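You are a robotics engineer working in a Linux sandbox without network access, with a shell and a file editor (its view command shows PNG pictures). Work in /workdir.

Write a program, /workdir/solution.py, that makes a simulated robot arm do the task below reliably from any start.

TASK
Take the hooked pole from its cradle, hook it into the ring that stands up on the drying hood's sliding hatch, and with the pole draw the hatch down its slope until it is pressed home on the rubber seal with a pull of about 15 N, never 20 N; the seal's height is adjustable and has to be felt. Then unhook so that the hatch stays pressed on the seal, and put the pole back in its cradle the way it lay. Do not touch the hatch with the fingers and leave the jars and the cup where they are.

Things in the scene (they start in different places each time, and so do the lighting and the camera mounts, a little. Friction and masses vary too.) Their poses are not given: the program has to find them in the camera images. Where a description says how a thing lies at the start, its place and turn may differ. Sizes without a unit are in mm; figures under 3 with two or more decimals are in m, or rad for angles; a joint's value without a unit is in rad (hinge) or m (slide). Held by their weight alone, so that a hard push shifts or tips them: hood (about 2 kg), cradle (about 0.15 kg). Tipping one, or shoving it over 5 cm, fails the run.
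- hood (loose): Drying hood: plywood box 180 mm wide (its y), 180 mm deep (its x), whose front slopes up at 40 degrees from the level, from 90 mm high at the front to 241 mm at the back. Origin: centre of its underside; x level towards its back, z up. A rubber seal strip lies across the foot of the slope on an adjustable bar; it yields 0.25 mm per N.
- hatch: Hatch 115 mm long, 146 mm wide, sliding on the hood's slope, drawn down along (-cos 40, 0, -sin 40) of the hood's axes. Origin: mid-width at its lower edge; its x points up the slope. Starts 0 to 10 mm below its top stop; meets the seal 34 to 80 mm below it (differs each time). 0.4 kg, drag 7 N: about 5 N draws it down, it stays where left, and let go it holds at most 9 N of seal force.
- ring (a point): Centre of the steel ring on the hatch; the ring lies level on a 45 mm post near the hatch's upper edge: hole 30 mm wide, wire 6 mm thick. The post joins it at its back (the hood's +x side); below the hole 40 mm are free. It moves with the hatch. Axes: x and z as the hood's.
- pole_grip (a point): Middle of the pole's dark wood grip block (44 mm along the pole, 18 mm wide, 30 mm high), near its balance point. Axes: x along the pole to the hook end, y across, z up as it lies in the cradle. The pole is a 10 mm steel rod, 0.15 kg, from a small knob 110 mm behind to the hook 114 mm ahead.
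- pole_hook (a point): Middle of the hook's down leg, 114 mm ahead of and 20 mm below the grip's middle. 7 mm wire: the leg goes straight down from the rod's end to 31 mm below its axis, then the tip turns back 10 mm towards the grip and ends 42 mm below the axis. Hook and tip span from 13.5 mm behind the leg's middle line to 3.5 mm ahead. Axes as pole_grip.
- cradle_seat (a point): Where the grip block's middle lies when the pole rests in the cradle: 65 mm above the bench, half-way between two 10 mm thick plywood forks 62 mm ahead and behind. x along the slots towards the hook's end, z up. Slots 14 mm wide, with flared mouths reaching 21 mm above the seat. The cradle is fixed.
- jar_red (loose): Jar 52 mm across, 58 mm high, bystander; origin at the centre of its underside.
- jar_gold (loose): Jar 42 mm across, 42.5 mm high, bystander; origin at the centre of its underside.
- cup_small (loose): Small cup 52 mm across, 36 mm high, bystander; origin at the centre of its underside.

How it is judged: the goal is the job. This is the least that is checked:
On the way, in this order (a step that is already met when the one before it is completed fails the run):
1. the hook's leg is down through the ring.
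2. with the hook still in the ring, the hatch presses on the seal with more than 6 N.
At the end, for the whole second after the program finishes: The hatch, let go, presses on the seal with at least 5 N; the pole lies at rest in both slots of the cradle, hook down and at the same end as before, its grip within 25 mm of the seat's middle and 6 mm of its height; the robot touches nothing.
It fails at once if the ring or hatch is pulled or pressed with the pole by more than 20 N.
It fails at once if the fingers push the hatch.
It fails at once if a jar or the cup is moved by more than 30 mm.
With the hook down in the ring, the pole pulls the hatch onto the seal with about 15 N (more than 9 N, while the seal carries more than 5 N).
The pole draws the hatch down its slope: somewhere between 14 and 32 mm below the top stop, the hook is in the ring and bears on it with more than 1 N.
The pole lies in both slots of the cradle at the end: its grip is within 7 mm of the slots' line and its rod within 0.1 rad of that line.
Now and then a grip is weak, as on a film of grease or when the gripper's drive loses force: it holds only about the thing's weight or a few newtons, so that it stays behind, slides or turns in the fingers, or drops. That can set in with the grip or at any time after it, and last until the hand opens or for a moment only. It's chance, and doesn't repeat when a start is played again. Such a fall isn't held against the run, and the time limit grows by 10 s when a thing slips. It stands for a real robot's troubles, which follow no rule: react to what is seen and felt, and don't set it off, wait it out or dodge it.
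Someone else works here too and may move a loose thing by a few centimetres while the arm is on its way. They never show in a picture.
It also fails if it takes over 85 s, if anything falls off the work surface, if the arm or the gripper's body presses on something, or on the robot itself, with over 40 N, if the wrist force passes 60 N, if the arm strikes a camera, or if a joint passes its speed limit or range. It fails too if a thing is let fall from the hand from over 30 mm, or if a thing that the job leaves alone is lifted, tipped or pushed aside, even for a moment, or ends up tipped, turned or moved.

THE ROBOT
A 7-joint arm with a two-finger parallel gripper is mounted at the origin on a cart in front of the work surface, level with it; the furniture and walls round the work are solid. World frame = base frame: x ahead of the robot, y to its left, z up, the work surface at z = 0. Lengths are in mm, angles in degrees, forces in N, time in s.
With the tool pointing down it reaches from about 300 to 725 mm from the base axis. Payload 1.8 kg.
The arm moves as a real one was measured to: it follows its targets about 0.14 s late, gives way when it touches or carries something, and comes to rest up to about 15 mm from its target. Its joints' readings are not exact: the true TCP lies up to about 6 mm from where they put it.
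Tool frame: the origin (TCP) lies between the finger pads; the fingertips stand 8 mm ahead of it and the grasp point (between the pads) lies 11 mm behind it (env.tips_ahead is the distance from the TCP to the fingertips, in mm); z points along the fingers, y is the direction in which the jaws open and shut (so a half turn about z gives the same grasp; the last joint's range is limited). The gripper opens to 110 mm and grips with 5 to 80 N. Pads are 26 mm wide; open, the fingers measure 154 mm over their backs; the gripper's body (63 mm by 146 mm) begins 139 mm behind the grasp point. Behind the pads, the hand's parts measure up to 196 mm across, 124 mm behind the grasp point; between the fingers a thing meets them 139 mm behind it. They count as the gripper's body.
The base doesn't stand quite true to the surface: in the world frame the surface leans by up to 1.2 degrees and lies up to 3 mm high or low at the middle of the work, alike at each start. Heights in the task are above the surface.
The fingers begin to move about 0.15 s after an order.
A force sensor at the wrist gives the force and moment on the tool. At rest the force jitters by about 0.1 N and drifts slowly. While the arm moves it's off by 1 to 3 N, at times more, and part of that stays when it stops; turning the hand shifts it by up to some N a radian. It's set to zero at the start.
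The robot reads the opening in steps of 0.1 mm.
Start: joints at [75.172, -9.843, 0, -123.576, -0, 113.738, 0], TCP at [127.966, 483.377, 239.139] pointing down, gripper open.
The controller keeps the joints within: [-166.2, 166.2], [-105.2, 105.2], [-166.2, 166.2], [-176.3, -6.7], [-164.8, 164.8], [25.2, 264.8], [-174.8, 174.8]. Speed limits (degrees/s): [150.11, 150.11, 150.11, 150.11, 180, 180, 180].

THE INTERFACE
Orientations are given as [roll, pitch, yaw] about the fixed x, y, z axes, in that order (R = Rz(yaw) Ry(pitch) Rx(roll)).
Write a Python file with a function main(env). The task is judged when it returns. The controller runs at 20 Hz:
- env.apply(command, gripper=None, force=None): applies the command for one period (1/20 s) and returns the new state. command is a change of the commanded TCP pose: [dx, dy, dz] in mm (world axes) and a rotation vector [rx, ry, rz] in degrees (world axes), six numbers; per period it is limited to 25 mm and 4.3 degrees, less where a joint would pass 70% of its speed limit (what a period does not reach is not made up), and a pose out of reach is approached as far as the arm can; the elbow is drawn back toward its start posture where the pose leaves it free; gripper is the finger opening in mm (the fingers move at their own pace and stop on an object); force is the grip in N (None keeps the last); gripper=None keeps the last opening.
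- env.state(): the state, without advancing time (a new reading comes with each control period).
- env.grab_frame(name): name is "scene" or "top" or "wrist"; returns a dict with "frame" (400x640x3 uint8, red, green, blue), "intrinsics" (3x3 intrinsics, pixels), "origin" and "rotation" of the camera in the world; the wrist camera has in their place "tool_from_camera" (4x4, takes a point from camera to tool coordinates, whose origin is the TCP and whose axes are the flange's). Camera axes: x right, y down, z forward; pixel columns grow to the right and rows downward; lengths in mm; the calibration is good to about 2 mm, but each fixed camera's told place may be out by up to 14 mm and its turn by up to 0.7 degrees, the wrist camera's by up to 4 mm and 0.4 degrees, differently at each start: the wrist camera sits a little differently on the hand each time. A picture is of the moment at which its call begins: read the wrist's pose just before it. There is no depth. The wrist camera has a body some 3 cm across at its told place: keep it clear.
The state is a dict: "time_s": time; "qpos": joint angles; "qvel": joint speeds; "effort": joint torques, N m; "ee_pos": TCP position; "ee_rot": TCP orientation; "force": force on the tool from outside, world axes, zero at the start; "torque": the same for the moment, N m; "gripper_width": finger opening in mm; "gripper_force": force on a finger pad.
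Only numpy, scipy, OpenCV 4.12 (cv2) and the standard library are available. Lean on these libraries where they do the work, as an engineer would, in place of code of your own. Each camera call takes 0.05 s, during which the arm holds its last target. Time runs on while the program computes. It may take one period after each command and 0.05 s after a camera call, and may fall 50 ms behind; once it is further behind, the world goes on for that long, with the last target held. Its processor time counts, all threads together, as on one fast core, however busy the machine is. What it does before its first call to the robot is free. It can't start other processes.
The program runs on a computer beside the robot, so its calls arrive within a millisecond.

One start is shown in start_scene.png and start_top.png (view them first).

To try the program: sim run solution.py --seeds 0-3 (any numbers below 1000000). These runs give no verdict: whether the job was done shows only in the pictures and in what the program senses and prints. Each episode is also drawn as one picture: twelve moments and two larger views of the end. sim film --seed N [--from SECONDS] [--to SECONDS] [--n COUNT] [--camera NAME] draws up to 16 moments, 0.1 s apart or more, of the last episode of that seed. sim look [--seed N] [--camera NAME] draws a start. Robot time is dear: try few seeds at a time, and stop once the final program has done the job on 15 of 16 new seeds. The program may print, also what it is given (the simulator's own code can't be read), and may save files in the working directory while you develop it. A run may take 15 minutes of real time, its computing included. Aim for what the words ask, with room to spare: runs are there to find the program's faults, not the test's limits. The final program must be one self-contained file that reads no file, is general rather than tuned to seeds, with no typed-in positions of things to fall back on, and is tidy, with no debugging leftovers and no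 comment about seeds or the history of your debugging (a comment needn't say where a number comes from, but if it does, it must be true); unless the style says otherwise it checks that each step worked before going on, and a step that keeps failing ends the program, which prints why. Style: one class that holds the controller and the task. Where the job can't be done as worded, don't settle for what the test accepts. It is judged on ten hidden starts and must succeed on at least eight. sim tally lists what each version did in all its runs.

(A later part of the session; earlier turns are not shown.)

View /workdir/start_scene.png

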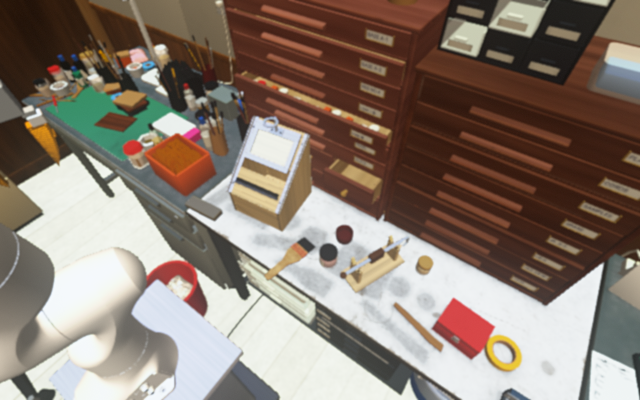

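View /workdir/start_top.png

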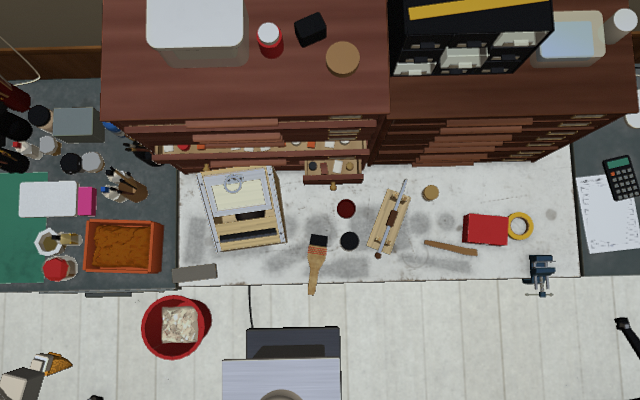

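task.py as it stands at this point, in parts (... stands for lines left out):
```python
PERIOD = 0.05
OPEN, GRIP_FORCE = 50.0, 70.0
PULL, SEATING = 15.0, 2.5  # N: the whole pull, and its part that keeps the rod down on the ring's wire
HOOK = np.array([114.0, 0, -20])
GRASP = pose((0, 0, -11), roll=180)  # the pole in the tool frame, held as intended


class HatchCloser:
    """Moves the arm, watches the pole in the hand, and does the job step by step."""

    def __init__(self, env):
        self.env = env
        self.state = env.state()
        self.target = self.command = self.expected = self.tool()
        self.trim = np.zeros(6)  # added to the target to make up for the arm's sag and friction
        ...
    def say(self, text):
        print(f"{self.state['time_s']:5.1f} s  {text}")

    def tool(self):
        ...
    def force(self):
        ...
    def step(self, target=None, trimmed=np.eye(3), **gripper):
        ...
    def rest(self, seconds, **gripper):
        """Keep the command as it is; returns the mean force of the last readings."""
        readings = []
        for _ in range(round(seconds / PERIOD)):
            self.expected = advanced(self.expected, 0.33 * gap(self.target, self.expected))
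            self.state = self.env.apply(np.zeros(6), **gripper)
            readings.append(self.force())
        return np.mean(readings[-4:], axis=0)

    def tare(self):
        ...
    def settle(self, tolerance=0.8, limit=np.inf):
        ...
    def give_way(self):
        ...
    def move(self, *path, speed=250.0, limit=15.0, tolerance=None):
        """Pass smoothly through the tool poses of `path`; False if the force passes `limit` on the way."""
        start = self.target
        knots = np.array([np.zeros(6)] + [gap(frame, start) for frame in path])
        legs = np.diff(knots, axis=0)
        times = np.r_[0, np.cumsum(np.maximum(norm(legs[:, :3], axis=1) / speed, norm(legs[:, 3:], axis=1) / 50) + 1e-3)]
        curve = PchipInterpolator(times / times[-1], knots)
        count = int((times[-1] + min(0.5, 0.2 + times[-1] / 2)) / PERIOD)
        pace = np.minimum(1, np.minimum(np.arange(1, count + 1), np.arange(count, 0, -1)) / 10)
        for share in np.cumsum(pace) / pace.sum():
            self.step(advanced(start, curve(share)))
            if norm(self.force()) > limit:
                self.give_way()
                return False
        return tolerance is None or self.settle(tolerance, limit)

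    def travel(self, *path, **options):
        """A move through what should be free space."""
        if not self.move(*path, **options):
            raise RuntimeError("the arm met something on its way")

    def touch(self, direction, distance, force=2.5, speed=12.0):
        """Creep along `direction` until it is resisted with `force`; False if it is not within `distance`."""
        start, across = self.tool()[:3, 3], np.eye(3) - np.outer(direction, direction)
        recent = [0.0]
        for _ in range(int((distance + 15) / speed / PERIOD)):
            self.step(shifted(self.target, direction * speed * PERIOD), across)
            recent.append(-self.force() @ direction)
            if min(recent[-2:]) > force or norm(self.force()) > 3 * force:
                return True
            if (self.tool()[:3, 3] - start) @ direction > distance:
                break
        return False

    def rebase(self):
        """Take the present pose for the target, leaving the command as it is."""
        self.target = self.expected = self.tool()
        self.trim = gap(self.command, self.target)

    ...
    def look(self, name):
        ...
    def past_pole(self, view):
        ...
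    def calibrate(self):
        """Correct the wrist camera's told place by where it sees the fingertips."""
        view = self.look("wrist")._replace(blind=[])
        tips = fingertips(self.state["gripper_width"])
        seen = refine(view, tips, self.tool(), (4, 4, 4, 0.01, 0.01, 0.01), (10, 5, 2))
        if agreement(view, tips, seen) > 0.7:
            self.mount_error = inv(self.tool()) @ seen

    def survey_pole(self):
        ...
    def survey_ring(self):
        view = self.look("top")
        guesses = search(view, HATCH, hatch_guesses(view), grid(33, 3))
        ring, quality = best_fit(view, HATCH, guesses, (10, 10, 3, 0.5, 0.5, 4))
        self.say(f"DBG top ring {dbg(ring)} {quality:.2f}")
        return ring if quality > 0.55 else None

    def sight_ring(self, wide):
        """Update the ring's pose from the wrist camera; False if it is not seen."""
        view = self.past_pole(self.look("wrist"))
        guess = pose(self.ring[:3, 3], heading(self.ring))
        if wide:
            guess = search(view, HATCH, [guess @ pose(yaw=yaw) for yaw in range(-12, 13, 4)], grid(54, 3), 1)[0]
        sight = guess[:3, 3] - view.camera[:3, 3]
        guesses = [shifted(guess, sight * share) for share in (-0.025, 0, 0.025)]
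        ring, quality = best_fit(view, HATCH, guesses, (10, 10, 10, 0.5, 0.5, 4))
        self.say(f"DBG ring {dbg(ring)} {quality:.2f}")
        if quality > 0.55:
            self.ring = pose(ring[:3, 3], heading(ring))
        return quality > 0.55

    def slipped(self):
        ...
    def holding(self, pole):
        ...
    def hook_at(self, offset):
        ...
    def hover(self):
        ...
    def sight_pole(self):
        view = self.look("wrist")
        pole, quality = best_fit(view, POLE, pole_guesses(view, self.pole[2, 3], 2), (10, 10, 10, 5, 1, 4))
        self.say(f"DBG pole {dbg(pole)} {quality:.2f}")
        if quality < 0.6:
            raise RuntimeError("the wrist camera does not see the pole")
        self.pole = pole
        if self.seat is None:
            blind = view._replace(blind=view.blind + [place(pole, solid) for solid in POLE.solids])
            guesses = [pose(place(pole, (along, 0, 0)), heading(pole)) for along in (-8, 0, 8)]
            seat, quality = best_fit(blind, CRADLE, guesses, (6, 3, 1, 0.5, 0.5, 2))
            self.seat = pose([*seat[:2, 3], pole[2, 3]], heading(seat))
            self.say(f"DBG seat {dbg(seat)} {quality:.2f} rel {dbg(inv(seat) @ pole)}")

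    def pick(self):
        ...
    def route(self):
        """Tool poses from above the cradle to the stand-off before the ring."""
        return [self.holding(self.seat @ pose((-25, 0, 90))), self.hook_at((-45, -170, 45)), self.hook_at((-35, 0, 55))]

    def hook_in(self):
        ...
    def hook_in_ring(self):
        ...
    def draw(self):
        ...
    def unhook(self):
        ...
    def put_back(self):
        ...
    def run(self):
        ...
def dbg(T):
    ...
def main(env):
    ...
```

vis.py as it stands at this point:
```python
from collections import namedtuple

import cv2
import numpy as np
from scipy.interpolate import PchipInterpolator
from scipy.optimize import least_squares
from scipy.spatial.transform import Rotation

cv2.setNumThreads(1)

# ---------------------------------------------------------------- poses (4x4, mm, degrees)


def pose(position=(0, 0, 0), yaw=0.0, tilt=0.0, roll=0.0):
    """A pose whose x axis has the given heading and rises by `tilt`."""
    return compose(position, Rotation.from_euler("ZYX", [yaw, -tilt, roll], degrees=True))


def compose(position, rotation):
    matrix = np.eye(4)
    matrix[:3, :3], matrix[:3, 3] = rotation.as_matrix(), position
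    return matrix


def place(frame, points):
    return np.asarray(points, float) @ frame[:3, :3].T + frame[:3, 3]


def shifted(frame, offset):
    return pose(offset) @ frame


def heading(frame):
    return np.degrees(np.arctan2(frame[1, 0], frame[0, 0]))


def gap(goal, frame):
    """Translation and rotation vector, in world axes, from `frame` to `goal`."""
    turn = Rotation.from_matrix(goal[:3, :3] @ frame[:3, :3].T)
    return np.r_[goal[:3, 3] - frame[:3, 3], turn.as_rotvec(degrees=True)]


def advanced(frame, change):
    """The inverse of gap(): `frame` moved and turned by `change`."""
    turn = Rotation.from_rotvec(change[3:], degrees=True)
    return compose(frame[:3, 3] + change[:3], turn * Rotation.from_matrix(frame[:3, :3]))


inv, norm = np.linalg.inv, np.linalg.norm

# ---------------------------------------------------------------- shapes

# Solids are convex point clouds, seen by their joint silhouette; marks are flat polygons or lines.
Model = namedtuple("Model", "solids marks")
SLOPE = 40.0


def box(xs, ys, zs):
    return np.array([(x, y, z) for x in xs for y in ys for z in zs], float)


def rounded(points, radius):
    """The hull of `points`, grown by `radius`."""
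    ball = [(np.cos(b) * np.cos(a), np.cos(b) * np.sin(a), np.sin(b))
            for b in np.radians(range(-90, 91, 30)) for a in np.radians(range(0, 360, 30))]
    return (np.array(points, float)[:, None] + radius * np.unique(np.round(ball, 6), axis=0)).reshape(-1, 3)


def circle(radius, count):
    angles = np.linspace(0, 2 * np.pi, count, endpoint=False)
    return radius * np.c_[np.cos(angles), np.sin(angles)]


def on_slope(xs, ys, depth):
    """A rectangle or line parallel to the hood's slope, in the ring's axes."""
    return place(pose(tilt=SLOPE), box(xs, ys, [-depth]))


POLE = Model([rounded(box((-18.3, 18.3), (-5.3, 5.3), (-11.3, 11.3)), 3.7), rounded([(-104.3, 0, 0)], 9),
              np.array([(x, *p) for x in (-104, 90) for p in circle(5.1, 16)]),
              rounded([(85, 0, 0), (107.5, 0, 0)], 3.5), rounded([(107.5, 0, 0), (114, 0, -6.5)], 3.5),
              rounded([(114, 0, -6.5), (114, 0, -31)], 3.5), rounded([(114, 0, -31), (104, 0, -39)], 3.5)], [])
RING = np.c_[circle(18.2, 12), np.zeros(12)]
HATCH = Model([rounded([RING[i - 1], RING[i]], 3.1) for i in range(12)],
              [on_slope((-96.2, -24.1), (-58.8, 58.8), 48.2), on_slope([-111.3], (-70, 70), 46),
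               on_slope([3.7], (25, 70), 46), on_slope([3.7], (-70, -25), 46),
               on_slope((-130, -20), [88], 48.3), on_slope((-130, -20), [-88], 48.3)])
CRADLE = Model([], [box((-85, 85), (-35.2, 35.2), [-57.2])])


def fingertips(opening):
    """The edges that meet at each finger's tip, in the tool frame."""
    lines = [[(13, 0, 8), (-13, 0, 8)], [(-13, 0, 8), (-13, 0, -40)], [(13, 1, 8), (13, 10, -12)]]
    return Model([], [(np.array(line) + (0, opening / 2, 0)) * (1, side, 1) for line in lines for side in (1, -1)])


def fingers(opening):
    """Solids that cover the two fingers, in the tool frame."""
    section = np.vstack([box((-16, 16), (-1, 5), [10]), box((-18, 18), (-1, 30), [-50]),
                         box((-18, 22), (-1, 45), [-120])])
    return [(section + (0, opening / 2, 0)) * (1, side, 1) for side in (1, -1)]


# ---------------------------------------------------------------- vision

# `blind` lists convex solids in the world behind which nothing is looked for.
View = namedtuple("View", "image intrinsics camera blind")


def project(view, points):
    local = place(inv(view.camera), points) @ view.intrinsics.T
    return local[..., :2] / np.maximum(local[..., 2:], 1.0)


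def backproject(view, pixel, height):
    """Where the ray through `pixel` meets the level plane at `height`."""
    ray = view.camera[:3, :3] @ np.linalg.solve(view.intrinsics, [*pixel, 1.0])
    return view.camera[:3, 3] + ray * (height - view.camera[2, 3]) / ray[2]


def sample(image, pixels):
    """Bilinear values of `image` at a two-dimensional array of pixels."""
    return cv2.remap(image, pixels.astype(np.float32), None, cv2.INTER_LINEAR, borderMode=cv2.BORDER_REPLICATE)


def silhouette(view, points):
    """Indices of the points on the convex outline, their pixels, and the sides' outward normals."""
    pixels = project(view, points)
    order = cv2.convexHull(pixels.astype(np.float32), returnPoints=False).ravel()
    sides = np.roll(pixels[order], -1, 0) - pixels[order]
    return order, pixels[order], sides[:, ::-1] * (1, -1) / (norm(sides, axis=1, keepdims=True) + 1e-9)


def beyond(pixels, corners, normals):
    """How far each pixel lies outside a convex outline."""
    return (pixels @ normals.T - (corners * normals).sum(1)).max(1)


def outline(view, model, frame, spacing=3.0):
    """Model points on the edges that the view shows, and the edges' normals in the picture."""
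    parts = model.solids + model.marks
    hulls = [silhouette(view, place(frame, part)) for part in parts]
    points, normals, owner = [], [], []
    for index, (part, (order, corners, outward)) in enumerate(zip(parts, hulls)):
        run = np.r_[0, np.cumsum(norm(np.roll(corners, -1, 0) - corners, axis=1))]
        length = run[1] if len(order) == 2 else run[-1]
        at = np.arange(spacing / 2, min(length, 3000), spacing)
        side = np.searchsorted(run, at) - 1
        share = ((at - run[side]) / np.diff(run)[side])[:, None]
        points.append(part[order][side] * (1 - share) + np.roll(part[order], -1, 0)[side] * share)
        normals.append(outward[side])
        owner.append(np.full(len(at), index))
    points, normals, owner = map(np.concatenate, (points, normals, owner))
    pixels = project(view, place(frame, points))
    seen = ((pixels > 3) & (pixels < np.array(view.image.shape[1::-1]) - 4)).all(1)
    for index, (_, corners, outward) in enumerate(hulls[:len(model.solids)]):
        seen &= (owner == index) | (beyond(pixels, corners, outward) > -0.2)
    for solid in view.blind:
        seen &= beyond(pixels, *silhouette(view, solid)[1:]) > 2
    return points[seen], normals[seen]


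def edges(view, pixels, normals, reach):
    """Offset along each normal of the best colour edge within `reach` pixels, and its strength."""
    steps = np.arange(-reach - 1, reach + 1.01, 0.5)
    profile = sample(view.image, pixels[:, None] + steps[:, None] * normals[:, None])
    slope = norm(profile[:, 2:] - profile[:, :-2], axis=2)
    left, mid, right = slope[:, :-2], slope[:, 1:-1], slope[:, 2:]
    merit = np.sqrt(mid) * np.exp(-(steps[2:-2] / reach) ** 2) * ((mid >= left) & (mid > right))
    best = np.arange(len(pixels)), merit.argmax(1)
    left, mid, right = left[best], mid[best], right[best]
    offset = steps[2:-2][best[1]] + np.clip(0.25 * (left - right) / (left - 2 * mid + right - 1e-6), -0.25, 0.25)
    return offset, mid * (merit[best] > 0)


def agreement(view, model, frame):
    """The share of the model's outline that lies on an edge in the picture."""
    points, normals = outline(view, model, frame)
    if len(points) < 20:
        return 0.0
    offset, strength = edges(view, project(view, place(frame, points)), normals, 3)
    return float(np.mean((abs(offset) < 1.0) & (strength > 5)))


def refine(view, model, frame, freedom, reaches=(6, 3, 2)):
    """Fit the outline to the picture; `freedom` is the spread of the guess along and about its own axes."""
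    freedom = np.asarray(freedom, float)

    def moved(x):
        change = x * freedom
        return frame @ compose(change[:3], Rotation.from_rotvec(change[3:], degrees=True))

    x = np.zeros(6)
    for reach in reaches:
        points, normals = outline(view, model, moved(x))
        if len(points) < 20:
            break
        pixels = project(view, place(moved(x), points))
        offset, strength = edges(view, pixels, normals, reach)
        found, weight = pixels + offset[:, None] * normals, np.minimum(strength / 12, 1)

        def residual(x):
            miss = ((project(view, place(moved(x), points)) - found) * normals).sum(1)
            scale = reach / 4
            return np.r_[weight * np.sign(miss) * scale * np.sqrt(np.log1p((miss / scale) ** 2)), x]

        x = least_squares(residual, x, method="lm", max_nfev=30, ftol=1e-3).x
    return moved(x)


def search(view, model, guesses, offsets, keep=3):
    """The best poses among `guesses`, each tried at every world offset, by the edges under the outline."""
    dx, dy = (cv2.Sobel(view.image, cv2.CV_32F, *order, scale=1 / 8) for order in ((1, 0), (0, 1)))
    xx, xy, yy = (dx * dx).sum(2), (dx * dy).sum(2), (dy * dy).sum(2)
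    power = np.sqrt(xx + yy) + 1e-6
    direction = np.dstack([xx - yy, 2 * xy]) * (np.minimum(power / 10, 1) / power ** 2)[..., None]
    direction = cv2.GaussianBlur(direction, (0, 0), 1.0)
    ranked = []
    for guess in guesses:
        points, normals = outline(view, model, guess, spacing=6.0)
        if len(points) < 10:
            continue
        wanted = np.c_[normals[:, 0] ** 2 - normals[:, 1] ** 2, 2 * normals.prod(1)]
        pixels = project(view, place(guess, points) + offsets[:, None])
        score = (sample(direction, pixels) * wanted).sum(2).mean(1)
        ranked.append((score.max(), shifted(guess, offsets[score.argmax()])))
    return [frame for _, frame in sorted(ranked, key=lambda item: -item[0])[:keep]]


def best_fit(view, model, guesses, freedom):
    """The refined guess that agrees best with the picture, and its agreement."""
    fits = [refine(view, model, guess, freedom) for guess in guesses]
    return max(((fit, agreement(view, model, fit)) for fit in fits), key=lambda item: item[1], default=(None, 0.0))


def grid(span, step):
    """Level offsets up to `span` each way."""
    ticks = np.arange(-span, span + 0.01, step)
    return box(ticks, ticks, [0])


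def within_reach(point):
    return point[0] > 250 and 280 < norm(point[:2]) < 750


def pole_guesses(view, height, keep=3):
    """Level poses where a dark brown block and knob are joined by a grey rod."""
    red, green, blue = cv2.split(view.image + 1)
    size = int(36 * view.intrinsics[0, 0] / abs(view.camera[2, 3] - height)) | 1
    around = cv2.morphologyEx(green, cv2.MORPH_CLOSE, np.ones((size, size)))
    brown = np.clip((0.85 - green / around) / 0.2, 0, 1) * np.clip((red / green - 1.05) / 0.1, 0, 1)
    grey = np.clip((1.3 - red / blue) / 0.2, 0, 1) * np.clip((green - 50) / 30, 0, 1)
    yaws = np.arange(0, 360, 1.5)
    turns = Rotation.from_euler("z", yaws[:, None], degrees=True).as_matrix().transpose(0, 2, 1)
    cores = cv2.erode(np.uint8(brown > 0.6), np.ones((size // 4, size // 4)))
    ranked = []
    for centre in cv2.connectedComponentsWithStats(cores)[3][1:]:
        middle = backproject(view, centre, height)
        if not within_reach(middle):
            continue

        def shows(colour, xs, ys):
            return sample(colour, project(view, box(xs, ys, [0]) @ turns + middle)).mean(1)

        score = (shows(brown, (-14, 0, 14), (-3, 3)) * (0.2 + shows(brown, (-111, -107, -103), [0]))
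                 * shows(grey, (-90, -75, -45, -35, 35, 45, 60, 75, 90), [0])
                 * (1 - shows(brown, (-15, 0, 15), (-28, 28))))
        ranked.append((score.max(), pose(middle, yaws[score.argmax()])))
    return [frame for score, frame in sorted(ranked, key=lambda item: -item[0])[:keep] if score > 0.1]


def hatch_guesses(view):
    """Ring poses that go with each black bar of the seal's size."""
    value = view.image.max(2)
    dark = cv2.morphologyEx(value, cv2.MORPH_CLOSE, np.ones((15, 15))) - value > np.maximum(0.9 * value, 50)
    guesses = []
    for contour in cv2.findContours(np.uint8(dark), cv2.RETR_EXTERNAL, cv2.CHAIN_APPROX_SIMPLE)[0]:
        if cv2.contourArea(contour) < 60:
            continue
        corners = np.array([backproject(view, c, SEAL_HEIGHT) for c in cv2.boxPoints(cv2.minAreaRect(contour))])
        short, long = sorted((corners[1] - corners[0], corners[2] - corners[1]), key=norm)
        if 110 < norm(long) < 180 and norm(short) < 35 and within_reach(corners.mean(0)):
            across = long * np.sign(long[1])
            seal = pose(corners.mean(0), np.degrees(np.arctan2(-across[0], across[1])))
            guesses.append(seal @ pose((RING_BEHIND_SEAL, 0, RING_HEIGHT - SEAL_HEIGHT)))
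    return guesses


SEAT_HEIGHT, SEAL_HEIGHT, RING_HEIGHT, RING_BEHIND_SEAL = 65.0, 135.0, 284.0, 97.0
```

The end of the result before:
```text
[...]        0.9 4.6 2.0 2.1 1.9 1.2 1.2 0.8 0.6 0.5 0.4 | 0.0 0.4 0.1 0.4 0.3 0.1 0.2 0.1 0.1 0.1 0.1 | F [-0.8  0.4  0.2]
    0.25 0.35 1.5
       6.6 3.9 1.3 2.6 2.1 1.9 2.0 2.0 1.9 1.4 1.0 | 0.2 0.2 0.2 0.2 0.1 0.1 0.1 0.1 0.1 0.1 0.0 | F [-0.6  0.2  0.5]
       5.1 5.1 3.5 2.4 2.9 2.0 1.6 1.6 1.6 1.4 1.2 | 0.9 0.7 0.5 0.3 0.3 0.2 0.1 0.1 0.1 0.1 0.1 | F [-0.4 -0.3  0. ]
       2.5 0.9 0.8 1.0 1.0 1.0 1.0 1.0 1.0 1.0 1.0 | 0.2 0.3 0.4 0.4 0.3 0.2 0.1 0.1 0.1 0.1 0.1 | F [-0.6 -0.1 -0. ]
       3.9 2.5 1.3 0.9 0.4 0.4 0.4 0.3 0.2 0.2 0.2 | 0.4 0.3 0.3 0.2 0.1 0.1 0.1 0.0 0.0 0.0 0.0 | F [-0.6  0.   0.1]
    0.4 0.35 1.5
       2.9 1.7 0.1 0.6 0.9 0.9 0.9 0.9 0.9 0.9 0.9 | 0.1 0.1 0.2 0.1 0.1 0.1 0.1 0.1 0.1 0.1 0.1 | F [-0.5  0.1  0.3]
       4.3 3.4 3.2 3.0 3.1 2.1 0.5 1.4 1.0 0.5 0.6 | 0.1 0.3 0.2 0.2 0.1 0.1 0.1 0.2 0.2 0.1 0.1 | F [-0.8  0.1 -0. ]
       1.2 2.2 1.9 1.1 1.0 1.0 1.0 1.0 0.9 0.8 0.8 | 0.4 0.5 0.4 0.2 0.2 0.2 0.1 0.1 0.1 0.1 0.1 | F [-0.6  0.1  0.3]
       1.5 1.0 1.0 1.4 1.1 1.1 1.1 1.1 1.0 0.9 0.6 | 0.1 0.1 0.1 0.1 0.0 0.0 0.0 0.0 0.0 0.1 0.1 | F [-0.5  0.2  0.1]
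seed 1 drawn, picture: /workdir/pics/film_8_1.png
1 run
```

```bash
cd /workdir; cat > task.py <<'E'


# ---------------------------------------------------------------- controller and task

PERIOD = 0.05
OPEN, GRIP_FORCE = 52.0, 80.0
PULL = 15.0  # N
BEARING_DOWN = 2.0  # N into the slope: keeps the hook seated and the pull too steep to tip the hood
HOOK, MIDDLE = np.array([114.0, 0, -20]), np.zeros(3)  # points of the pole
UP = np.array([0, 0, 1.0])
# The arm cannot fold far enough to lean the hand as steeply as the slope, so the pole is taken nose-up.
NOSE_UP = 10.0
GRIP_AT = np.array([6.0, 0, 0])  # on the block, towards the balance point


def hand(grasp_point, yaw, tilt=0.0, roll=0.0):
    """The tool pose with the fingers down, leaning by `tilt` and `roll`, and the pads about `grasp_point`."""
    return pose(grasp_point, yaw, 0, roll) @ pose(tilt=tilt) @ pose((0, 0, -11), roll=180)


def angles(frame):
    """Yaw, tilt and roll, as pose() takes them."""
    return Rotation.from_matrix(frame[:3, :3]).as_euler("ZYX", degrees=True) * (1, -1, 1)


class HatchCloser:
    """Moves the arm, watches the pole in the hand, and does the job step by step."""

    def __init__(self, env):
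        self.env = env
        self.state = env.state()
        self.target = self.command = self.expected = self.tool()
        self.trim = np.zeros(6)  # added to the target to make up for the arm's sag and friction
        self.zero = np.zeros(3)
        self.mount_error = np.eye(4)
        self.pole = self.seat = self.ring = self.ring_at_start = None
        self.held = None  # the pole in the tool frame
        self.tumbled = False  # the pole may lie any way up
        self.pressed = False

    # ---- arm

    def say(self, text):
        print(f"{self.state['time_s']:5.1f} s  {text}")

    def tool(self):
        return compose(self.state["ee_pos"], Rotation.from_euler("xyz", self.state["ee_rot"], degrees=True))

    def force(self):
        return self.state["force"] - self.zero

    def update(self, state):
        """Take a new reading, and let the pose expected of the lagging arm close on the target."""
        share = 1 - np.exp((self.state["time_s"] - state["time_s"]) / 0.11)
        self.expected = advanced(self.expected, share * gap(self.target, self.expected))
        self.state = state

    def step(self, target, firm=np.eye(3), **gripper):
        """One period towards `target`; `firm` projects on the directions in which the arm must not give way."""
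        self.update(self.env.state())
        lag, error = gap(self.target, self.expected), gap(self.expected, self.tool())
        gain = 0.22 / (1 + (norm(lag[:3]) / 12) ** 2 + (norm(lag[3:]) / 3) ** 2)
        most = np.repeat((25.0, 8.0), 3)
        self.trim = np.clip(self.trim + gain * np.r_[firm @ error[:3], error[3:]], -most, most)
        change = gap(advanced(target, self.trim + np.clip(1.4 * error, -most, most)), self.command)
        change /= max(1.0, norm(change[:3]) / 24, norm(change[3:]) / 4)
        self.command = advanced(self.command, change)
        self.update(self.env.apply(change, **gripper))
        self.target = target

    def rest(self, seconds, **gripper):
        """Keep the command as it is; returns the mean force of the last readings."""
        readings = []
        for _ in range(round(seconds / PERIOD)):
            self.update(self.env.apply(np.zeros(6), **gripper))
            readings.append(self.force())
        return np.mean(readings[-3:], axis=0)

    def tare(self):
        self.zero = self.zero + self.rest(0.2)

    def rebase(self):
        """Take the present pose for the target, leaving the command as it is."""
        self.target = self.expected = self.tool()
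        self.trim = gap(self.command, self.target)

    def blocked(self, limit):
        """Whether the force is over `limit`; if so, what is left of the motion is dropped."""
        if norm(self.force()) <= limit:
            return False
        self.say(f"DBG blocked {self.force().round(1)}")
        self.target = self.expected = self.tool()
        self.step(self.target)
        return True

    def move(self, *path, speed=250.0, limit=15.0, tolerance=None):
        """Pass smoothly through the tool poses of `path`; False if the force passes `limit` on the way."""
        start = self.target
        knots = np.array([np.zeros(6)] + [gap(frame, start) for frame in path])
        legs = np.diff(knots, axis=0)
        times = np.cumsum(np.maximum(norm(legs[:, :3], axis=1) / speed, norm(legs[:, 3:], axis=1) / 50) + 1e-3)
        curve = PchipInterpolator(np.r_[0, times] / times[-1], knots)
        count = int((times[-1] + min(0.5, 0.2 + times[-1] / 2)) / PERIOD)
        pace = np.minimum(10, np.minimum(np.arange(1, count + 1), np.arange(count, 0, -1)))
        for share in np.cumsum(pace) / pace.sum():
            self.step(advanced(start, curve(share)))
            if self.blocked(limit):
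                return False
        for count in range(24 if tolerance else 0):
            self.step(self.target)
            if self.blocked(limit):
                return False
            error = gap(self.target, self.tool())
            if count > 3 and norm(error[:3]) < tolerance and norm(error[3:]) < tolerance / 2.5:
                break
        return True

    def travel(self, *path, **options):
        """A move through what should be free space."""
        if not self.move(*path, **options):
            raise RuntimeError("the arm met something on its way")

    def touch(self, direction, distance, force=2.0, speed=15.0):
        """Creep along `direction` until it is resisted with `force`; False if it is not within `distance`."""
        start, across = self.tool()[:3, 3], np.eye(3) - np.outer(direction, direction)
        resistance = [0.0]
        for _ in range(int((distance + 15) / speed / PERIOD)):
            self.step(shifted(self.target, direction * speed * PERIOD), across)
            resistance.append(-self.force() @ direction)
            if min(resistance[-2:]) > force or norm(self.force()) > 3 * force:
                return True
            if (self.tool()[:3, 3] - start) @ direction > distance:
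                break
        return False

    # ---- looking

    def look(self, name):
        self.update(self.env.state())
        shot = self.env.grab_frame(name)
        image = cv2.GaussianBlur(shot["frame"].astype(np.float32), (0, 0), 0.6)
        if name != "wrist":
            camera = compose(shot["origin"], Rotation.from_euler("xyz", shot["rotation"], degrees=True))
            return View(image, shot["intrinsics"], camera, [])
        blind = [place(self.tool(), solid) for solid in fingers(self.state["gripper_width"])]
        return View(image, shot["intrinsics"], self.tool() @ inv(self.mount_error) @ shot["tool_from_camera"], blind)

    def look_past_pole(self):
        view = self.look("wrist")
        return view if self.held is None else past(view, self.tool() @ self.held)

    def calibrate(self):
        """Correct the wrist camera's told place by where it sees the fingertips."""
        view = self.look("wrist")._replace(blind=[])
        tips = fingertips(self.state["gripper_width"])
        seen = refine(view, tips, self.tool(), (4, 4, 4, 0.01, 0.01, 0.01), (10, 5, 2))
        self.say(f"DBG mount {dbg(inv(self.tool()) @ seen)} {agreement(view, tips, seen):.2f}")
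        if agreement(view, tips, seen) > 0.7:
            self.mount_error = inv(self.tool()) @ seen

    def sight_pole(self, name):
        """Update the pose of the pole, lying free; False if the camera does not show it."""
        view = self.look(name)
        heights = (SEAT_HEIGHT, LYING_HEIGHT) if self.tumbled else (SEAT_HEIGHT,)
        guesses = [guess for height in heights for guess in pole_guesses(view, height)]
        near = name == "wrist"
        pole, quality = best_fit(view, POLE, guesses, (10, 10, 10, 5, 2, 4) if near else (10, 10, 1, 1, 0.3, 4))
        if self.tumbled and near and pole is not None:
            guesses = [pose(pole[:3, 3], heading(pole), roll=roll) for roll in range(-135, 181, 45)]
            pole, quality = best_fit(view, POLE, guesses, (5, 5, 10, 20, 3, 2))
        self.say(f"DBG pole {name} {dbg(pole)} {quality:.2f}")
        if quality < 0.58:
            return False
        self.pole = pole
        if near and self.seat is None:
            self.seat = pose(pole[:3, 3], heading(pole))
        if near and not self.tumbled:
            self.sight_seat(past(view, pole), pose([*pole[:2, 3], self.seat[2, 3]], heading(pole)))
        return True

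    def sight_seat(self, view, guess):
        """Update the seat's place on the bench from the cradle's base plate; False if that is not seen."""
        freedom = (6, 4, 1, 0.5, 0.5, 2)
        seat, quality = best_fit(view, CRADLE, [guess @ pose((x, 0, 0)) for x in (-8, 0, 8)], freedom)
        if quality < 0.6:
            guesses = search(view, CRADLE, [guess @ pose(yaw=yaw) for yaw in range(-15, 16, 3)], grid(45, 2.5))
            seat, quality = best_fit(view, CRADLE, guesses, freedom)
        self.say(f"DBG seat {dbg(seat)} {quality:.2f}")
        if quality >= 0.6:
            self.seat = pose([*seat[:2, 3], self.seat[2, 3]], heading(seat))
        return quality >= 0.6

    def survey_ring(self):
        """Find the ring in the top camera; False if it is not seen."""
        view = self.look("top")
        guesses = search(view, HATCH, hatch_guesses(view), grid(36, 3))
        ring, quality = best_fit(view, HATCH, guesses, (10, 10, 3, 0.5, 0.5, 4))
        self.say(f"DBG top ring {dbg(ring)} {quality:.2f}")
        if quality > 0.55:
            self.ring = pose(ring[:3, 3], heading(ring))
        return quality > 0.55

    def sight_ring(self, wide=False):
        """Update the ring's pose from the wrist camera; False if it is not seen."""
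        view = self.look_past_pole()
        guesses = [self.ring]
        if wide:
            guesses = search(view, HATCH, [self.ring @ pose(yaw=yaw) for yaw in range(-15, 16, 3)], grid(54, 3), 1)
        guesses = [shifted(guess, (guess - view.camera)[:3, 3] * share)
                   for guess in guesses for share in (-0.025, 0, 0.025)]
        ring, quality = best_fit(view, HATCH, guesses, (10, 10, 10, 0.5, 0.5, 4))
        self.say(f"DBG ring {dbg(ring)} {quality:.2f}")
        if quality > 0.6:
            self.ring = pose(ring[:3, 3], heading(ring))
        return quality > 0.6

    def grip_holds(self):
        """Whether the pole still sits as it did. If not, `held` becomes its new pose, or None if it is gone."""
        view, tool = self.look("wrist"), self.tool()
        if self.state["gripper_width"] < 4:
            self.say("the pole is out of the fingers")
            self.held, self.tumbled = None, True
            return False
        model = Model([place(self.held, solid) for solid in POLE.solids], [])
        freedom = (6, 0.3, 3, 0.2, 3, 0.2)
        seen = refine(view, model, tool, freedom, (6, 2))
        ends = place(self.held, [(22, 0, 15), (114, 0, 0)])
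        drift = norm(project(view, place(seen, ends)) - project(view, place(tool, ends)), axis=1).max()
        quality = agreement(view, model, seen)
        self.say(f"DBG held {dbg(inv(tool) @ seen)} {drift:.1f} {quality:.2f} w {self.state['gripper_width']:.1f} g {self.state['gripper_force']:.0f}")
        if drift < 6 and quality > 0.72:
            return True
        offsets = box(np.arange(-45, 46, 2.5), [0], np.arange(-10, 21, 5)) @ tool[:3, :3].T
        turned = [tool @ pose((0, 0, -11), tilt=tilt) @ pose((0, 0, 11)) for tilt in range(-60, 61, 4)]
        seen, quality = best_fit(view, model, [seen] + search(view, model, turned, offsets), freedom)
        change = gap(inv(tool) @ seen @ self.held, self.held)
        self.say(f"DBG refound {change.round(1)} {quality:.2f}")
        if quality > 0.55 and norm(change[:3]) < 3 and norm(change[3:]) < 3:
            return True
        self.say("the pole has slipped in the fingers")
        if quality > 0.55:
            self.held = inv(tool) @ seen @ self.held
        return False

    # ---- where the hand must be

    def bringing(self, point, goal, attitude):
        """The tool pose, turned as `attitude`, that brings `point` of the held pole to `goal`."""
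        return shifted(attitude, goal - place(attitude @ self.held, point))

    def hook_at(self, *offset):
        """The tool pose with the hook `offset` from the ring, the hand leaning as far as the arm can fold."""
        lean = np.clip(23 + 0.15 * (norm(self.ring_at_start[:2, 3]) - 562), 18, 26)
        return self.bringing(HOOK, place(self.ring, offset), hand(MIDDLE, heading(self.ring), lean))

    def over_seat(self, back, up, least_tilt=-NOSE_UP - 3):
        """The tool pose with the pole over the seat, as nearly level and hook down as the hand can hold it."""
        roll, tilt, _ = Rotation.from_matrix((pose(roll=180) @ self.held)[:3, :3].T).as_euler("XYZ", degrees=True)
        attitude = hand(MIDDLE, heading(self.seat), np.clip(-tilt, least_tilt, 25), np.clip(roll, -45, 45))
        return self.bringing(MIDDLE, place(self.seat, (-back, 0, up)), attitude)

    def route(self):
        """Tool poses from above the cradle to the stand-off before the ring."""
        side = np.sign(place(inv(self.ring), self.seat[:3, 3])[1])
        return [self.over_seat(30, 90, 0), self.hook_at(-45, 170 * side, 45), self.hook_at(-35, 0, 55)]

    def hover(self, height=90):
        return hand(place(pose(self.pole[:3, 3], heading(self.pole)), (-10, 0, height)), heading(self.pole))

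    def slope(self):
        """Unit vectors up the slope, across it and out of it."""
        return (self.ring @ pose(tilt=SLOPE))[:3, :3].T

    def hook_offset(self):
        """The hook's place relative to the ring, in the hood's axes."""
        return place(inv(self.ring) @ self.tool() @ self.held, HOOK)

    def in_cradle(self):
        lying = inv(self.seat) @ self.pole
        return bool((abs(lying[:3, 3]) < (20, 5, 5)).all() and (abs(angles(lying)) < (4, 4, 20)).all())

    # ---- steps of the job

    def swing_to(self, goal):
        """Carry the empty hand round the base, above everything on the bench, and down to `goal`."""
        start = self.target
        bearings = np.linspace(*(np.arctan2(frame[1, 3], frame[0, 3]) for frame in (start, goal)), 6)
        yaws = np.linspace(heading(start), heading(goal), 6)
        arc = [hand((420 * np.cos(b), 420 * np.sin(b), 310), yaw) for b, yaw in zip(bearings, yaws)]
        self.travel(*arc[1:-1], goal, speed=380, tolerance=4)

    def find_pole(self):
        """Hover over the pole, wherever it lies, and measure it."""
        if self.pole is not None and norm((self.tool() - self.hover())[:3, 3]) < 80 and self.sight_pole("wrist"):
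            return
        if self.pole is not None:
            self.travel(shifted(self.target, (-40, 0, 60)), hand((330, self.target[1, 3], 380), 0, 10), tolerance=10)
        if not self.sight_pole("top"):
            raise RuntimeError("the pole is not to be seen")
        self.swing_to(self.hover())
        if not self.sight_pole("wrist"):
            raise RuntimeError("the wrist camera does not show the pole")

    def grasp(self):
        """The tool pose for gripping the pole's block across the pair of faces that the hand can reach."""
        yaw, _, roll = angles(self.pole)
        if self.pole[2, 3] < SEAT_HEIGHT / 2:
            return hand(place(self.pole, GRIP_AT), yaw)
        if abs(roll) > 55:
            roll = (roll + 45) % 90 - 45
        return hand(place(self.pole, GRIP_AT), yaw, -NOSE_UP, roll if abs(roll) > 5 else 0)

    def pick(self):
        """Grip the pole and lift it a little; False unless it came along firmly."""
        self.tare()
        self.travel(self.grasp() @ pose((0, 0, -45)), speed=120, tolerance=2)
        view = self.look("wrist")
        pole = refine(view, POLE, self.pole, (5, 5, 5, 3, 1, 2))
        self.say(f"DBG pole2 {dbg(pole)} {agreement(view, POLE, pole):.2f}")
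        if agreement(view, POLE, pole) < 0.6:
            self.travel(self.hover(), tolerance=4)
            return False
        self.pole = pole
        on_bench = pole[2, 3] < SEAT_HEIGHT / 2
        if not self.move(shifted(self.grasp(), 20 * UP * on_bench), speed=70, limit=8, tolerance=1.2):
            self.travel(self.hover(), limit=30, tolerance=4)
            return False
        if on_bench:
            self.touch(-UP, 20, force=3)
            self.rebase()
            self.move(shifted(self.target, 2 * UP), tolerance=1)
        self.rest(0.35, gripper=0, force=15)
        self.rest(0.25, force=GRIP_FORCE)
        self.rebase()
        self.say(f"DBG grasp {dbg(inv(self.grasp()) @ self.tool())} F {self.force().round(1)}")
        self.held = self.squared(inv(self.tool()) @ pole)
        view = self.look("wrist")
        self.held = inv(self.tool()) @ refine(view, POLE, self.tool() @ self.held, (2, 1, 0.5, 0.5, 0.3, 0.5))
        self.say(f"DBG grasp2 {dbg(pose(roll=180) @ self.held)}")
        back = -pose(yaw=heading(pole))[:3, 0]
        self.travel(shifted(self.target, 3 * back + 15 * UP), shifted(self.target, 16 * back + 40 * UP), speed=80)
        self.rest(0.2)
        return self.grip_holds()

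    @staticmethod
    def squared(held):
        """The pole's pose in the tool frame once the pads have centred and squared its block."""
        _, tilt, roll = angles(held)
        return pose(held[:3, 3] * (1, 0, 1), 0, tilt, 90 * round(roll / 90))

    def hook_in(self):
        """From the stand-off, lower the hook through the ring until the rod lies on the wire."""
        if not self.sight_ring(wide=True):
            return False
        self.travel(self.hook_at(-5, 0, 38), speed=100, tolerance=2)
        if not self.sight_ring() or norm(self.hook_offset()[:2] - (-5, 0)) > 10:
            return False
        self.tare()
        if not self.move(self.hook_at(-5, 0, 27), self.hook_at(-5, 0, 9), speed=40, limit=5, tolerance=1.5):
            return False
        self.say(f"DBG in {self.force().round(1)} {self.hook_offset().round(1)}")
        seated = self.touch(-(self.tool() @ self.held)[:3, 2], 22)
        self.say(f"DBG seated {seated} {self.force().round(1)} {self.hook_offset().round(1)}")
        return seated and norm(self.hook_offset()[:2]) < 13 and self.hook_offset()[2] < 5

    def comply(self, speed, bearing, force):
        """One period along the slope at `speed`, bearing down on the ring with `bearing` and free sideways."""
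        up, side, out = self.slope()
        velocity = speed * up + np.clip(2.5 * (force @ out - bearing), -8, 8) * out + 1.5 * (force @ side) * side
        self.step(shifted(self.target, velocity * PERIOD), np.zeros((3, 3)))

    def draw(self):
        """Draw the hatch down until the pull has stood at PULL; False if the pole slips or it never does."""
        up, start, force, steady = self.slope()[0], self.ring, self.force(), 0
        for count in range(300):
            force = 0.6 * self.force() + 0.4 * force
            self.comply(np.clip(3 * (norm(force) - PULL), -22, 25), BEARING_DOWN, force)
            self.ring = shifted(self.ring, up * min(0, (self.hook_offset() + (8, 0, 4)) @ pose(tilt=SLOPE)[:3, 0]))
            if count % 4 == 0: self.say(f"DBG F {(self.slope() @ self.force()).round(1)} {self.hook_offset().round(1)} q4 {self.state['qpos'][3]:.0f}")
            steady = steady + 1 if abs(norm(force) - PULL) < 1 else 0
            if steady == 10:
                self.say(f"the pull stands at {norm(force):.1f} N")
                return True
            if norm((self.ring - start)[:3, 3]) > 95 or count % 5 == 4 and not self.grip_holds():
                break
        return False

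    def hook_out(self):
        """Ease the pull and lift the hook out; False if that may have pushed the hatch back."""
        up = self.slope()[0]
        for _ in range(60):
            if self.force() @ up < 1.5:
                break
            self.comply(np.clip(5 * self.force() @ up, 12, 35), 0.5, self.force())
        self.say(f"DBG released {(self.slope() @ self.force()).round(1)} {self.hook_offset().round(1)}")
        self.rebase()
        self.grip_holds()
        self.sight_ring() or self.sight_ring(wide=True)
        before, clean = self.ring, True
        for _ in range(4):
            if self.held is None:
                return False
            path = [self.hook_at(-5, 0, height) for height in (7, 20, 42) if height > self.hook_offset()[2]]
            if path and not self.move(*path, speed=45, limit=5, tolerance=5):
                clean &= self.force() @ up > -3
                self.rest(0.3)
            self.grip_holds()
            self.sight_ring()
            if self.held is not None and self.hook_offset()[2] > 32:
                self.say(f"DBG out {clean} {self.force().round(1)} {(self.ring - before)[:3, 3] @ up:.1f}")
                return clean and (self.ring - before)[:3, 3] @ up < 3
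        raise RuntimeError("the hook does not come out of the ring")

    def close_hatch(self):
        """With the pole in hand, go to the hood, press the hatch home, and come back over the cradle."""
        if self.ring_at_start is None:
            self.survey_ring()
            self.ring_at_start = self.ring
        self.travel(*self.route(), tolerance=4)
        for _ in range(3):
            if not self.grip_holds():
                break
            grip = self.held
            drawn = self.hook_in() and self.draw()
            if self.held is None:
                return
            clean = self.hook_offset()[2] > 32 or self.hook_out()
            drop = (self.ring_at_start - self.ring)[2, 3] / np.sin(np.radians(SLOPE))
            self.pressed = drawn and clean and drop > 12
            if self.pressed or self.held is not grip:
                break
            self.travel(self.hook_at(-35, 0, 55), tolerance=4)
        else:
            raise RuntimeError("the hatch could not be hooked and pressed home in three tries")
        if self.held is not None:
            self.travel(*self.route()[::-1])

    def put_back(self):
        """Lower the pole into the slots until the cradle bears it, let go and withdraw."""
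        if self.hook_height() > 0 and norm((self.tool() - self.seat)[:2, 3]) > 70:
            self.travel(shifted(self.target, UP * max(0, 170 - self.target[2, 3])), self.over_seat(30, 100, 0))
        self.travel(self.over_seat(12, 45), tolerance=3)
        self.grip_holds()
        if self.held is None:
            return
        self.sight_seat(self.look_past_pole(), self.seat)
        self.tare()
        if self.move(self.over_seat(0, 32), self.over_seat(0, 7), speed=60, limit=5, tolerance=1.5):
            self.touch(-UP, 14)
        self.say(f"DBG down {self.force().round(1)} {dbg(inv(self.seat) @ self.tool() @ self.held)}")
        self.let_go()

    def hook_height(self):
        return 1

    def let_go(self):
        self.rest(0.45, gripper=OPEN)
        self.rebase()
        self.pole, self.held = self.seat, None
        self.travel(self.target @ pose((0, 0, -42)), self.hover(), speed=140, tolerance=4)

    def run(self):
        self.calibrate()
        if not self.survey_ring():
            raise RuntimeError("the hood is not to be seen")
        for _ in range(7):
            self.rest(PERIOD, gripper=OPEN)
            self.find_pole()
            self.say(f"DBG lying {dbg(inv(self.seat) @ self.pole)}")
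            self.tumbled &= not self.in_cradle()
            if self.pressed and self.in_cradle():
                self.say("done: the hatch is on its seal and the pole in its cradle")
                return
            firm = self.pick()
            if firm and not self.pressed and abs(angles(self.held)[2]) > 135 and self.pole[2, 3] > SEAT_HEIGHT / 2:
                self.close_hatch()
            if self.held is not None:
                self.put_back()
        raise RuntimeError("the pole could not be gripped or laid down properly")


def dbg(T):  # DBG
    return None if T is None else " ".join("%.1f" % a for a in np.r_[T[:3, 3], angles(T)])  # DBG


def main(env):
    try:
        HatchCloser(env).run()
    except RuntimeError as reason:
        print("Stopped:", reason)
E
python3 - <<'E'
s=open('/workdir/vis.py').read()
s=s.replace("SEAT_HEIGHT, SEAL_HEIGHT","LYING_HEIGHT = 9.0\nSEAT_HEIGHT, SEAL_HEIGHT")
s=s.replace("def grid(",'''def past(view, pole):
    """`view`, blind to what the pole hides."""
    return view._replace(blind=view.blind + [place(pole, solid) for solid in POLE.solids])


def grid(''').replace("height, keep=3","height, keep=2")
open('/workdir/vis.py','w').write(s)
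E
cat vis.py task.py rec.py > dev.py; sim run dev.py --seeds 2
```

```text
seed 2: ran (34.12 s, 0.67 s of it while the program computed)
  peaks (forces smoothed over 0.04 s; joint_speed as a share of its limit): {'wrist_N': 14.07, 'joint_speed': 0.46}
  printed:
      0.0 s  DBG mount -3.1 1.4 -0.3 0.0 -0.0 -0.0 0.90
      0.1 s  DBG top ring 588.8 77.8 284.2 1.8 0.3 0.2 0.80
      0.2 s  DBG pole top 469.0 -324.9 65.0 -20.5 0.0 0.2 0.89
      3.5 s  DBG pole wrist 460.5 -324.7 62.7 -20.2 -0.1 0.3 0.94
      3.5 s  DBG seat 463.1 -325.7 62.8 -20.4 -0.1 0.0 0.91
      3.5 s  DBG lying -2.8 -0.1 0.0 0.2 -0.1 0.3
      5.2 s  DBG pole2 460.3 -324.5 63.1 -20.2 0.3 0.4 0.91
      7.4 s  DBG grasp -0.8 3.7 1.0 0.0 0.0 0.1 F [0.  0.6 3. ]
      7.4 s  DBG grasp2 -4.8 0.1 10.9 -0.2 10.3 -0.1
      8.7 s  DBG held 0.0 -0.0 0.5 -0.0 -0.5 0.0 0.5 0.95 w 15.6 g 80
      8.7 s  DBG top ring 589.2 77.7 284.3 1.8 0.2 0.2 0.79
     11.6 s  DBG held 0.2 0.0 0.6 0.0 -0.2 0.0 0.5 0.92 w 15.6 g 80
     11.7 s  DBG ring 575.2 77.6 285.4 2.0 0.5 -0.1 0.91
     13.2 s  DBG ring 575.2 78.0 285.4 2.0 0.6 -0.2 0.90
     14.9 s  DBG in [-0.1  0.3  0.1] [-5.8  1.1  9.7]
     16.0 s  DBG seated True [-2.7  0.2  3. ] [ 2.7  1.1 -2.7]
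     16.1 s  DBG F [-0.   0.8  3.6] [ 3.2  0.7 -2.2] q4 -157
     16.3 s  DBG F [ 1.1 -0.3  3.1] [ 3.5 -0.1 -2.1] q4 -157
     16.3 s  DBG held 0.2 0.0 0.9 0.0 -0.9 -0.0 0.5 0.92 w 15.6 g 80
     16.5 s  DBG F [ 1.7 -0.8  5.9] [ 2.9  0.3 -3.2] q4 -158
     16.6 s  DBG held 0.4 0.0 0.6 0.1 -0.5 -0.0 0.6 0.91 w 15.6 g 80
     16.8 s  DBG F [ 1.5 -0.2  6.3] [ 0.8  2.2 -6.6] q4 -158
     16.9 s  DBG held 0.4 -0.0 0.4 -0.0 -1.3 0.0 0.5 0.87 w 15.6 g 80
     17.0 s  DBG F [3.6 0.1 3.2] [-2.6  1.8 -7.4] q4 -159
     17.2 s  DBG held 0.3 -0.0 0.3 -0.1 -1.4 -0.0 1.0 0.87 w 15.6 g 80
     17.3 s  DBG F [5.2 0.2 2.6] [-4.9  1.4 -7.7] q4 -159
     17.5 s  DBG F [ 4.9 -0.2  1.5] [-4.9  1.4 -7.7] q4 -160
     17.5 s  DBG held 0.3 -0.0 0.4 -0.0 -1.5 -0.0 0.8 0.91 w 15.6 g 80
     17.7 s  DBG F [ 4.6 -0.3  1.8] [-4.9  1.4 -7.7] q4 -161
     17.8 s  DBG held 0.3 0.0 0.4 -0.1 -1.4 0.0 0.7 0.90 w 15.6 g 80
     18.0 s  DBG F [5.1 0.3 2.2] [-4.8  1.4 -7.8] q4 -162
     18.1 s  DBG held 0.3 -0.0 0.4 -0.0 -1.3 -0.0 0.6 0.92 w 15.6 g 80
     18.2 s  DBG F [5.5 0.1 1.5] [-4.8  1.4 -7.8] q4 -162
     18.4 s  DBG held 0.4 -0.0 0.5 -0.0 -1.5 -0.0 0.7 0.93 w 15.6 g 80
     18.5 s  DBG F [4.9 0.4 1.5] [-4.8  1.4 -7.8] q4 -163
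     18.7 s  DBG F [ 5.5 -0.1  1.7] [-4.7  1.4 -7.9] q4 -164
     18.7 s  DBG held 0.3 0.0 0.5 -0.0 -1.3 0.0 0.6 0.93 w 15.6 g 80
     18.9 s  DBG F [5.1 0.3 2.2] [-4.7  1.4 -8. ] q4 -165
     19.0 s  DBG held 0.4 0.1 1.3 -0.0 -1.5 0.0 0.7 0.94 w 15.6 g 80
     19.2 s  DBG F [4.8 0.1 2.1] [-4.6  1.3 -8. ] q4 -165
     19.3 s  DBG held 0.3 0.0 0.8 -0.1 -1.5 -0.0 0.7 0.91 w 15.6 g 80
     19.4 s  DBG F [4.5 0.2 1.7] [-4.6  1.3 -8. ] q4 -166
     19.6 s  DBG held 0.3 -0.0 0.2 -0.0 -1.3 -0.0 0.8 0.87 w 15.6 g 80
     19.7 s  DBG F [ 5.6 -0.3  1.5] [-4.7  1.3 -7.9] q4 -167
     19.9 s  DBG F [ 7.1 -0.1  2.1] [-5.2  1.2 -7.3] q4 -167
     19.9 s  DBG held 0.3 0.0 0.3 -0.0 -1.2 -0.0 0.6 0.91 w 15.6 g 80
     20.1 s  DBG F [ 9.5 -0.3  1. ] [-5.8  1.2 -6.6] q4 -168
     20.2 s  DBG held 0.3 0.0 0.4 -0.0 -1.2 0.0 0.5 0.88 w 15.6 g 80
     20.4 s  DBG F [11.2 -0.6  0.9] [-5.8  1.2 -6.6] q4 -168
     20.5 s  DBG held 0.4 -0.0 0.2 -0.0 -1.3 -0.0 0.7 0.87 w 15.6 g 80
     20.6 s  DBG F [12.7 -0.3  1.4] [-5.8  1.2 -6.6] q4 -168
     20.8 s  DBG held 0.4 0.0 0.2 0.0 -1.1 0.0 0.6 0.89 w 15.6 g 80
     20.9 s  DBG F [13.2 -0.6  1.6] [-5.7  1.2 -6.7] q4 -168
     21.1 s  DBG F [13.6 -0.3  1.7] [-5.7  1.2 -6.7] q4 -168
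     21.1 s  DBG held 0.4 0.0 0.1 0.0 -1.1 -0.0 0.7 0.88 w 15.6 g 80
     21.3 s  DBG F [13.6 -0.3  1.9] [-5.7  1.2 -6.7] q4 -168
     21.4 s  DBG held 0.4 0.0 0.3 0.0 -1.2 0.0 0.7 0.88 w 15.6 g 80
     21.6 s  DBG F [14.1 -0.3  2.3] [-5.7  1.2 -6.8] q4 -168
     21.7 s  DBG held 0.4 0.0 0.3 -0.0 -1.4 0.0 0.7 0.88 w 15.6 g 80
     21.8 s  DBG F [15.  -0.5  2.3] [-5.6  1.1 -6.8] q4 -168
     22.0 s  DBG held 0.4 0.0 0.4 -0.0 -1.5 0.0 0.7 0.89 w 15.6 g 80
     22.1 s  DBG F [15.5 -0.4  2.4] [-5.6  1.1 -6.8] q4 -168
     22.1 s  the pull stands at 15.6 N
     23.3 s  DBG released [1.1 0.3 1.1] [-3.2 -0.6 -5.9]
     23.3 s  DBG held 0.3 0.0 0.7 -0.1 -1.3 0.0 0.6 0.88 w 15.6 g 80
     23.3 s  DBG ring 539.5 77.3 254.0 2.0 0.6 -0.2 0.85
     25.2 s  DBG held 0.3 -0.0 0.3 0.0 -0.9 -0.0 0.4 0.92 w 15.6 g 80
     25.2 s  DBG ring 539.4 77.1 254.9 1.9 0.7 -0.3 0.88
     25.2 s  DBG out True [ 0.4 -0.1  0.1] 0.6
     29.2 s  DBG held 0.2 -0.0 0.4 -0.0 -0.9 0.0 0.3 0.91 w 15.6 g 80
     29.3 s  DBG seat 461.2 -331.7 61.8 -20.7 -0.3 0.1 0.98
     30.8 s  DBG blocked [ 0.1  1.  19.6]
     30.8 s  DBG down [ 0.3 -0.8  0.7] -0.1 -2.9 11.6 -0.3 -0.1 0.0
     32.7 s  DBG pole wrist 460.4 -333.7 62.3 -20.3 0.1 0.1 0.94
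     32.7 s  DBG seat 461.1 -332.0 61.6 -20.3 0.1 0.1 0.95
     32.7 s  DBG lying -0.1 -1.8 -0.4 -0.0 0.1 0.1
     32.7 s  done: the hatch is on its seal and the pole in its cradle
    DBG saved d/r_95399.pkl
seed 2 drawn, picture: /workdir/pics/film_9_2.png
1 run
```

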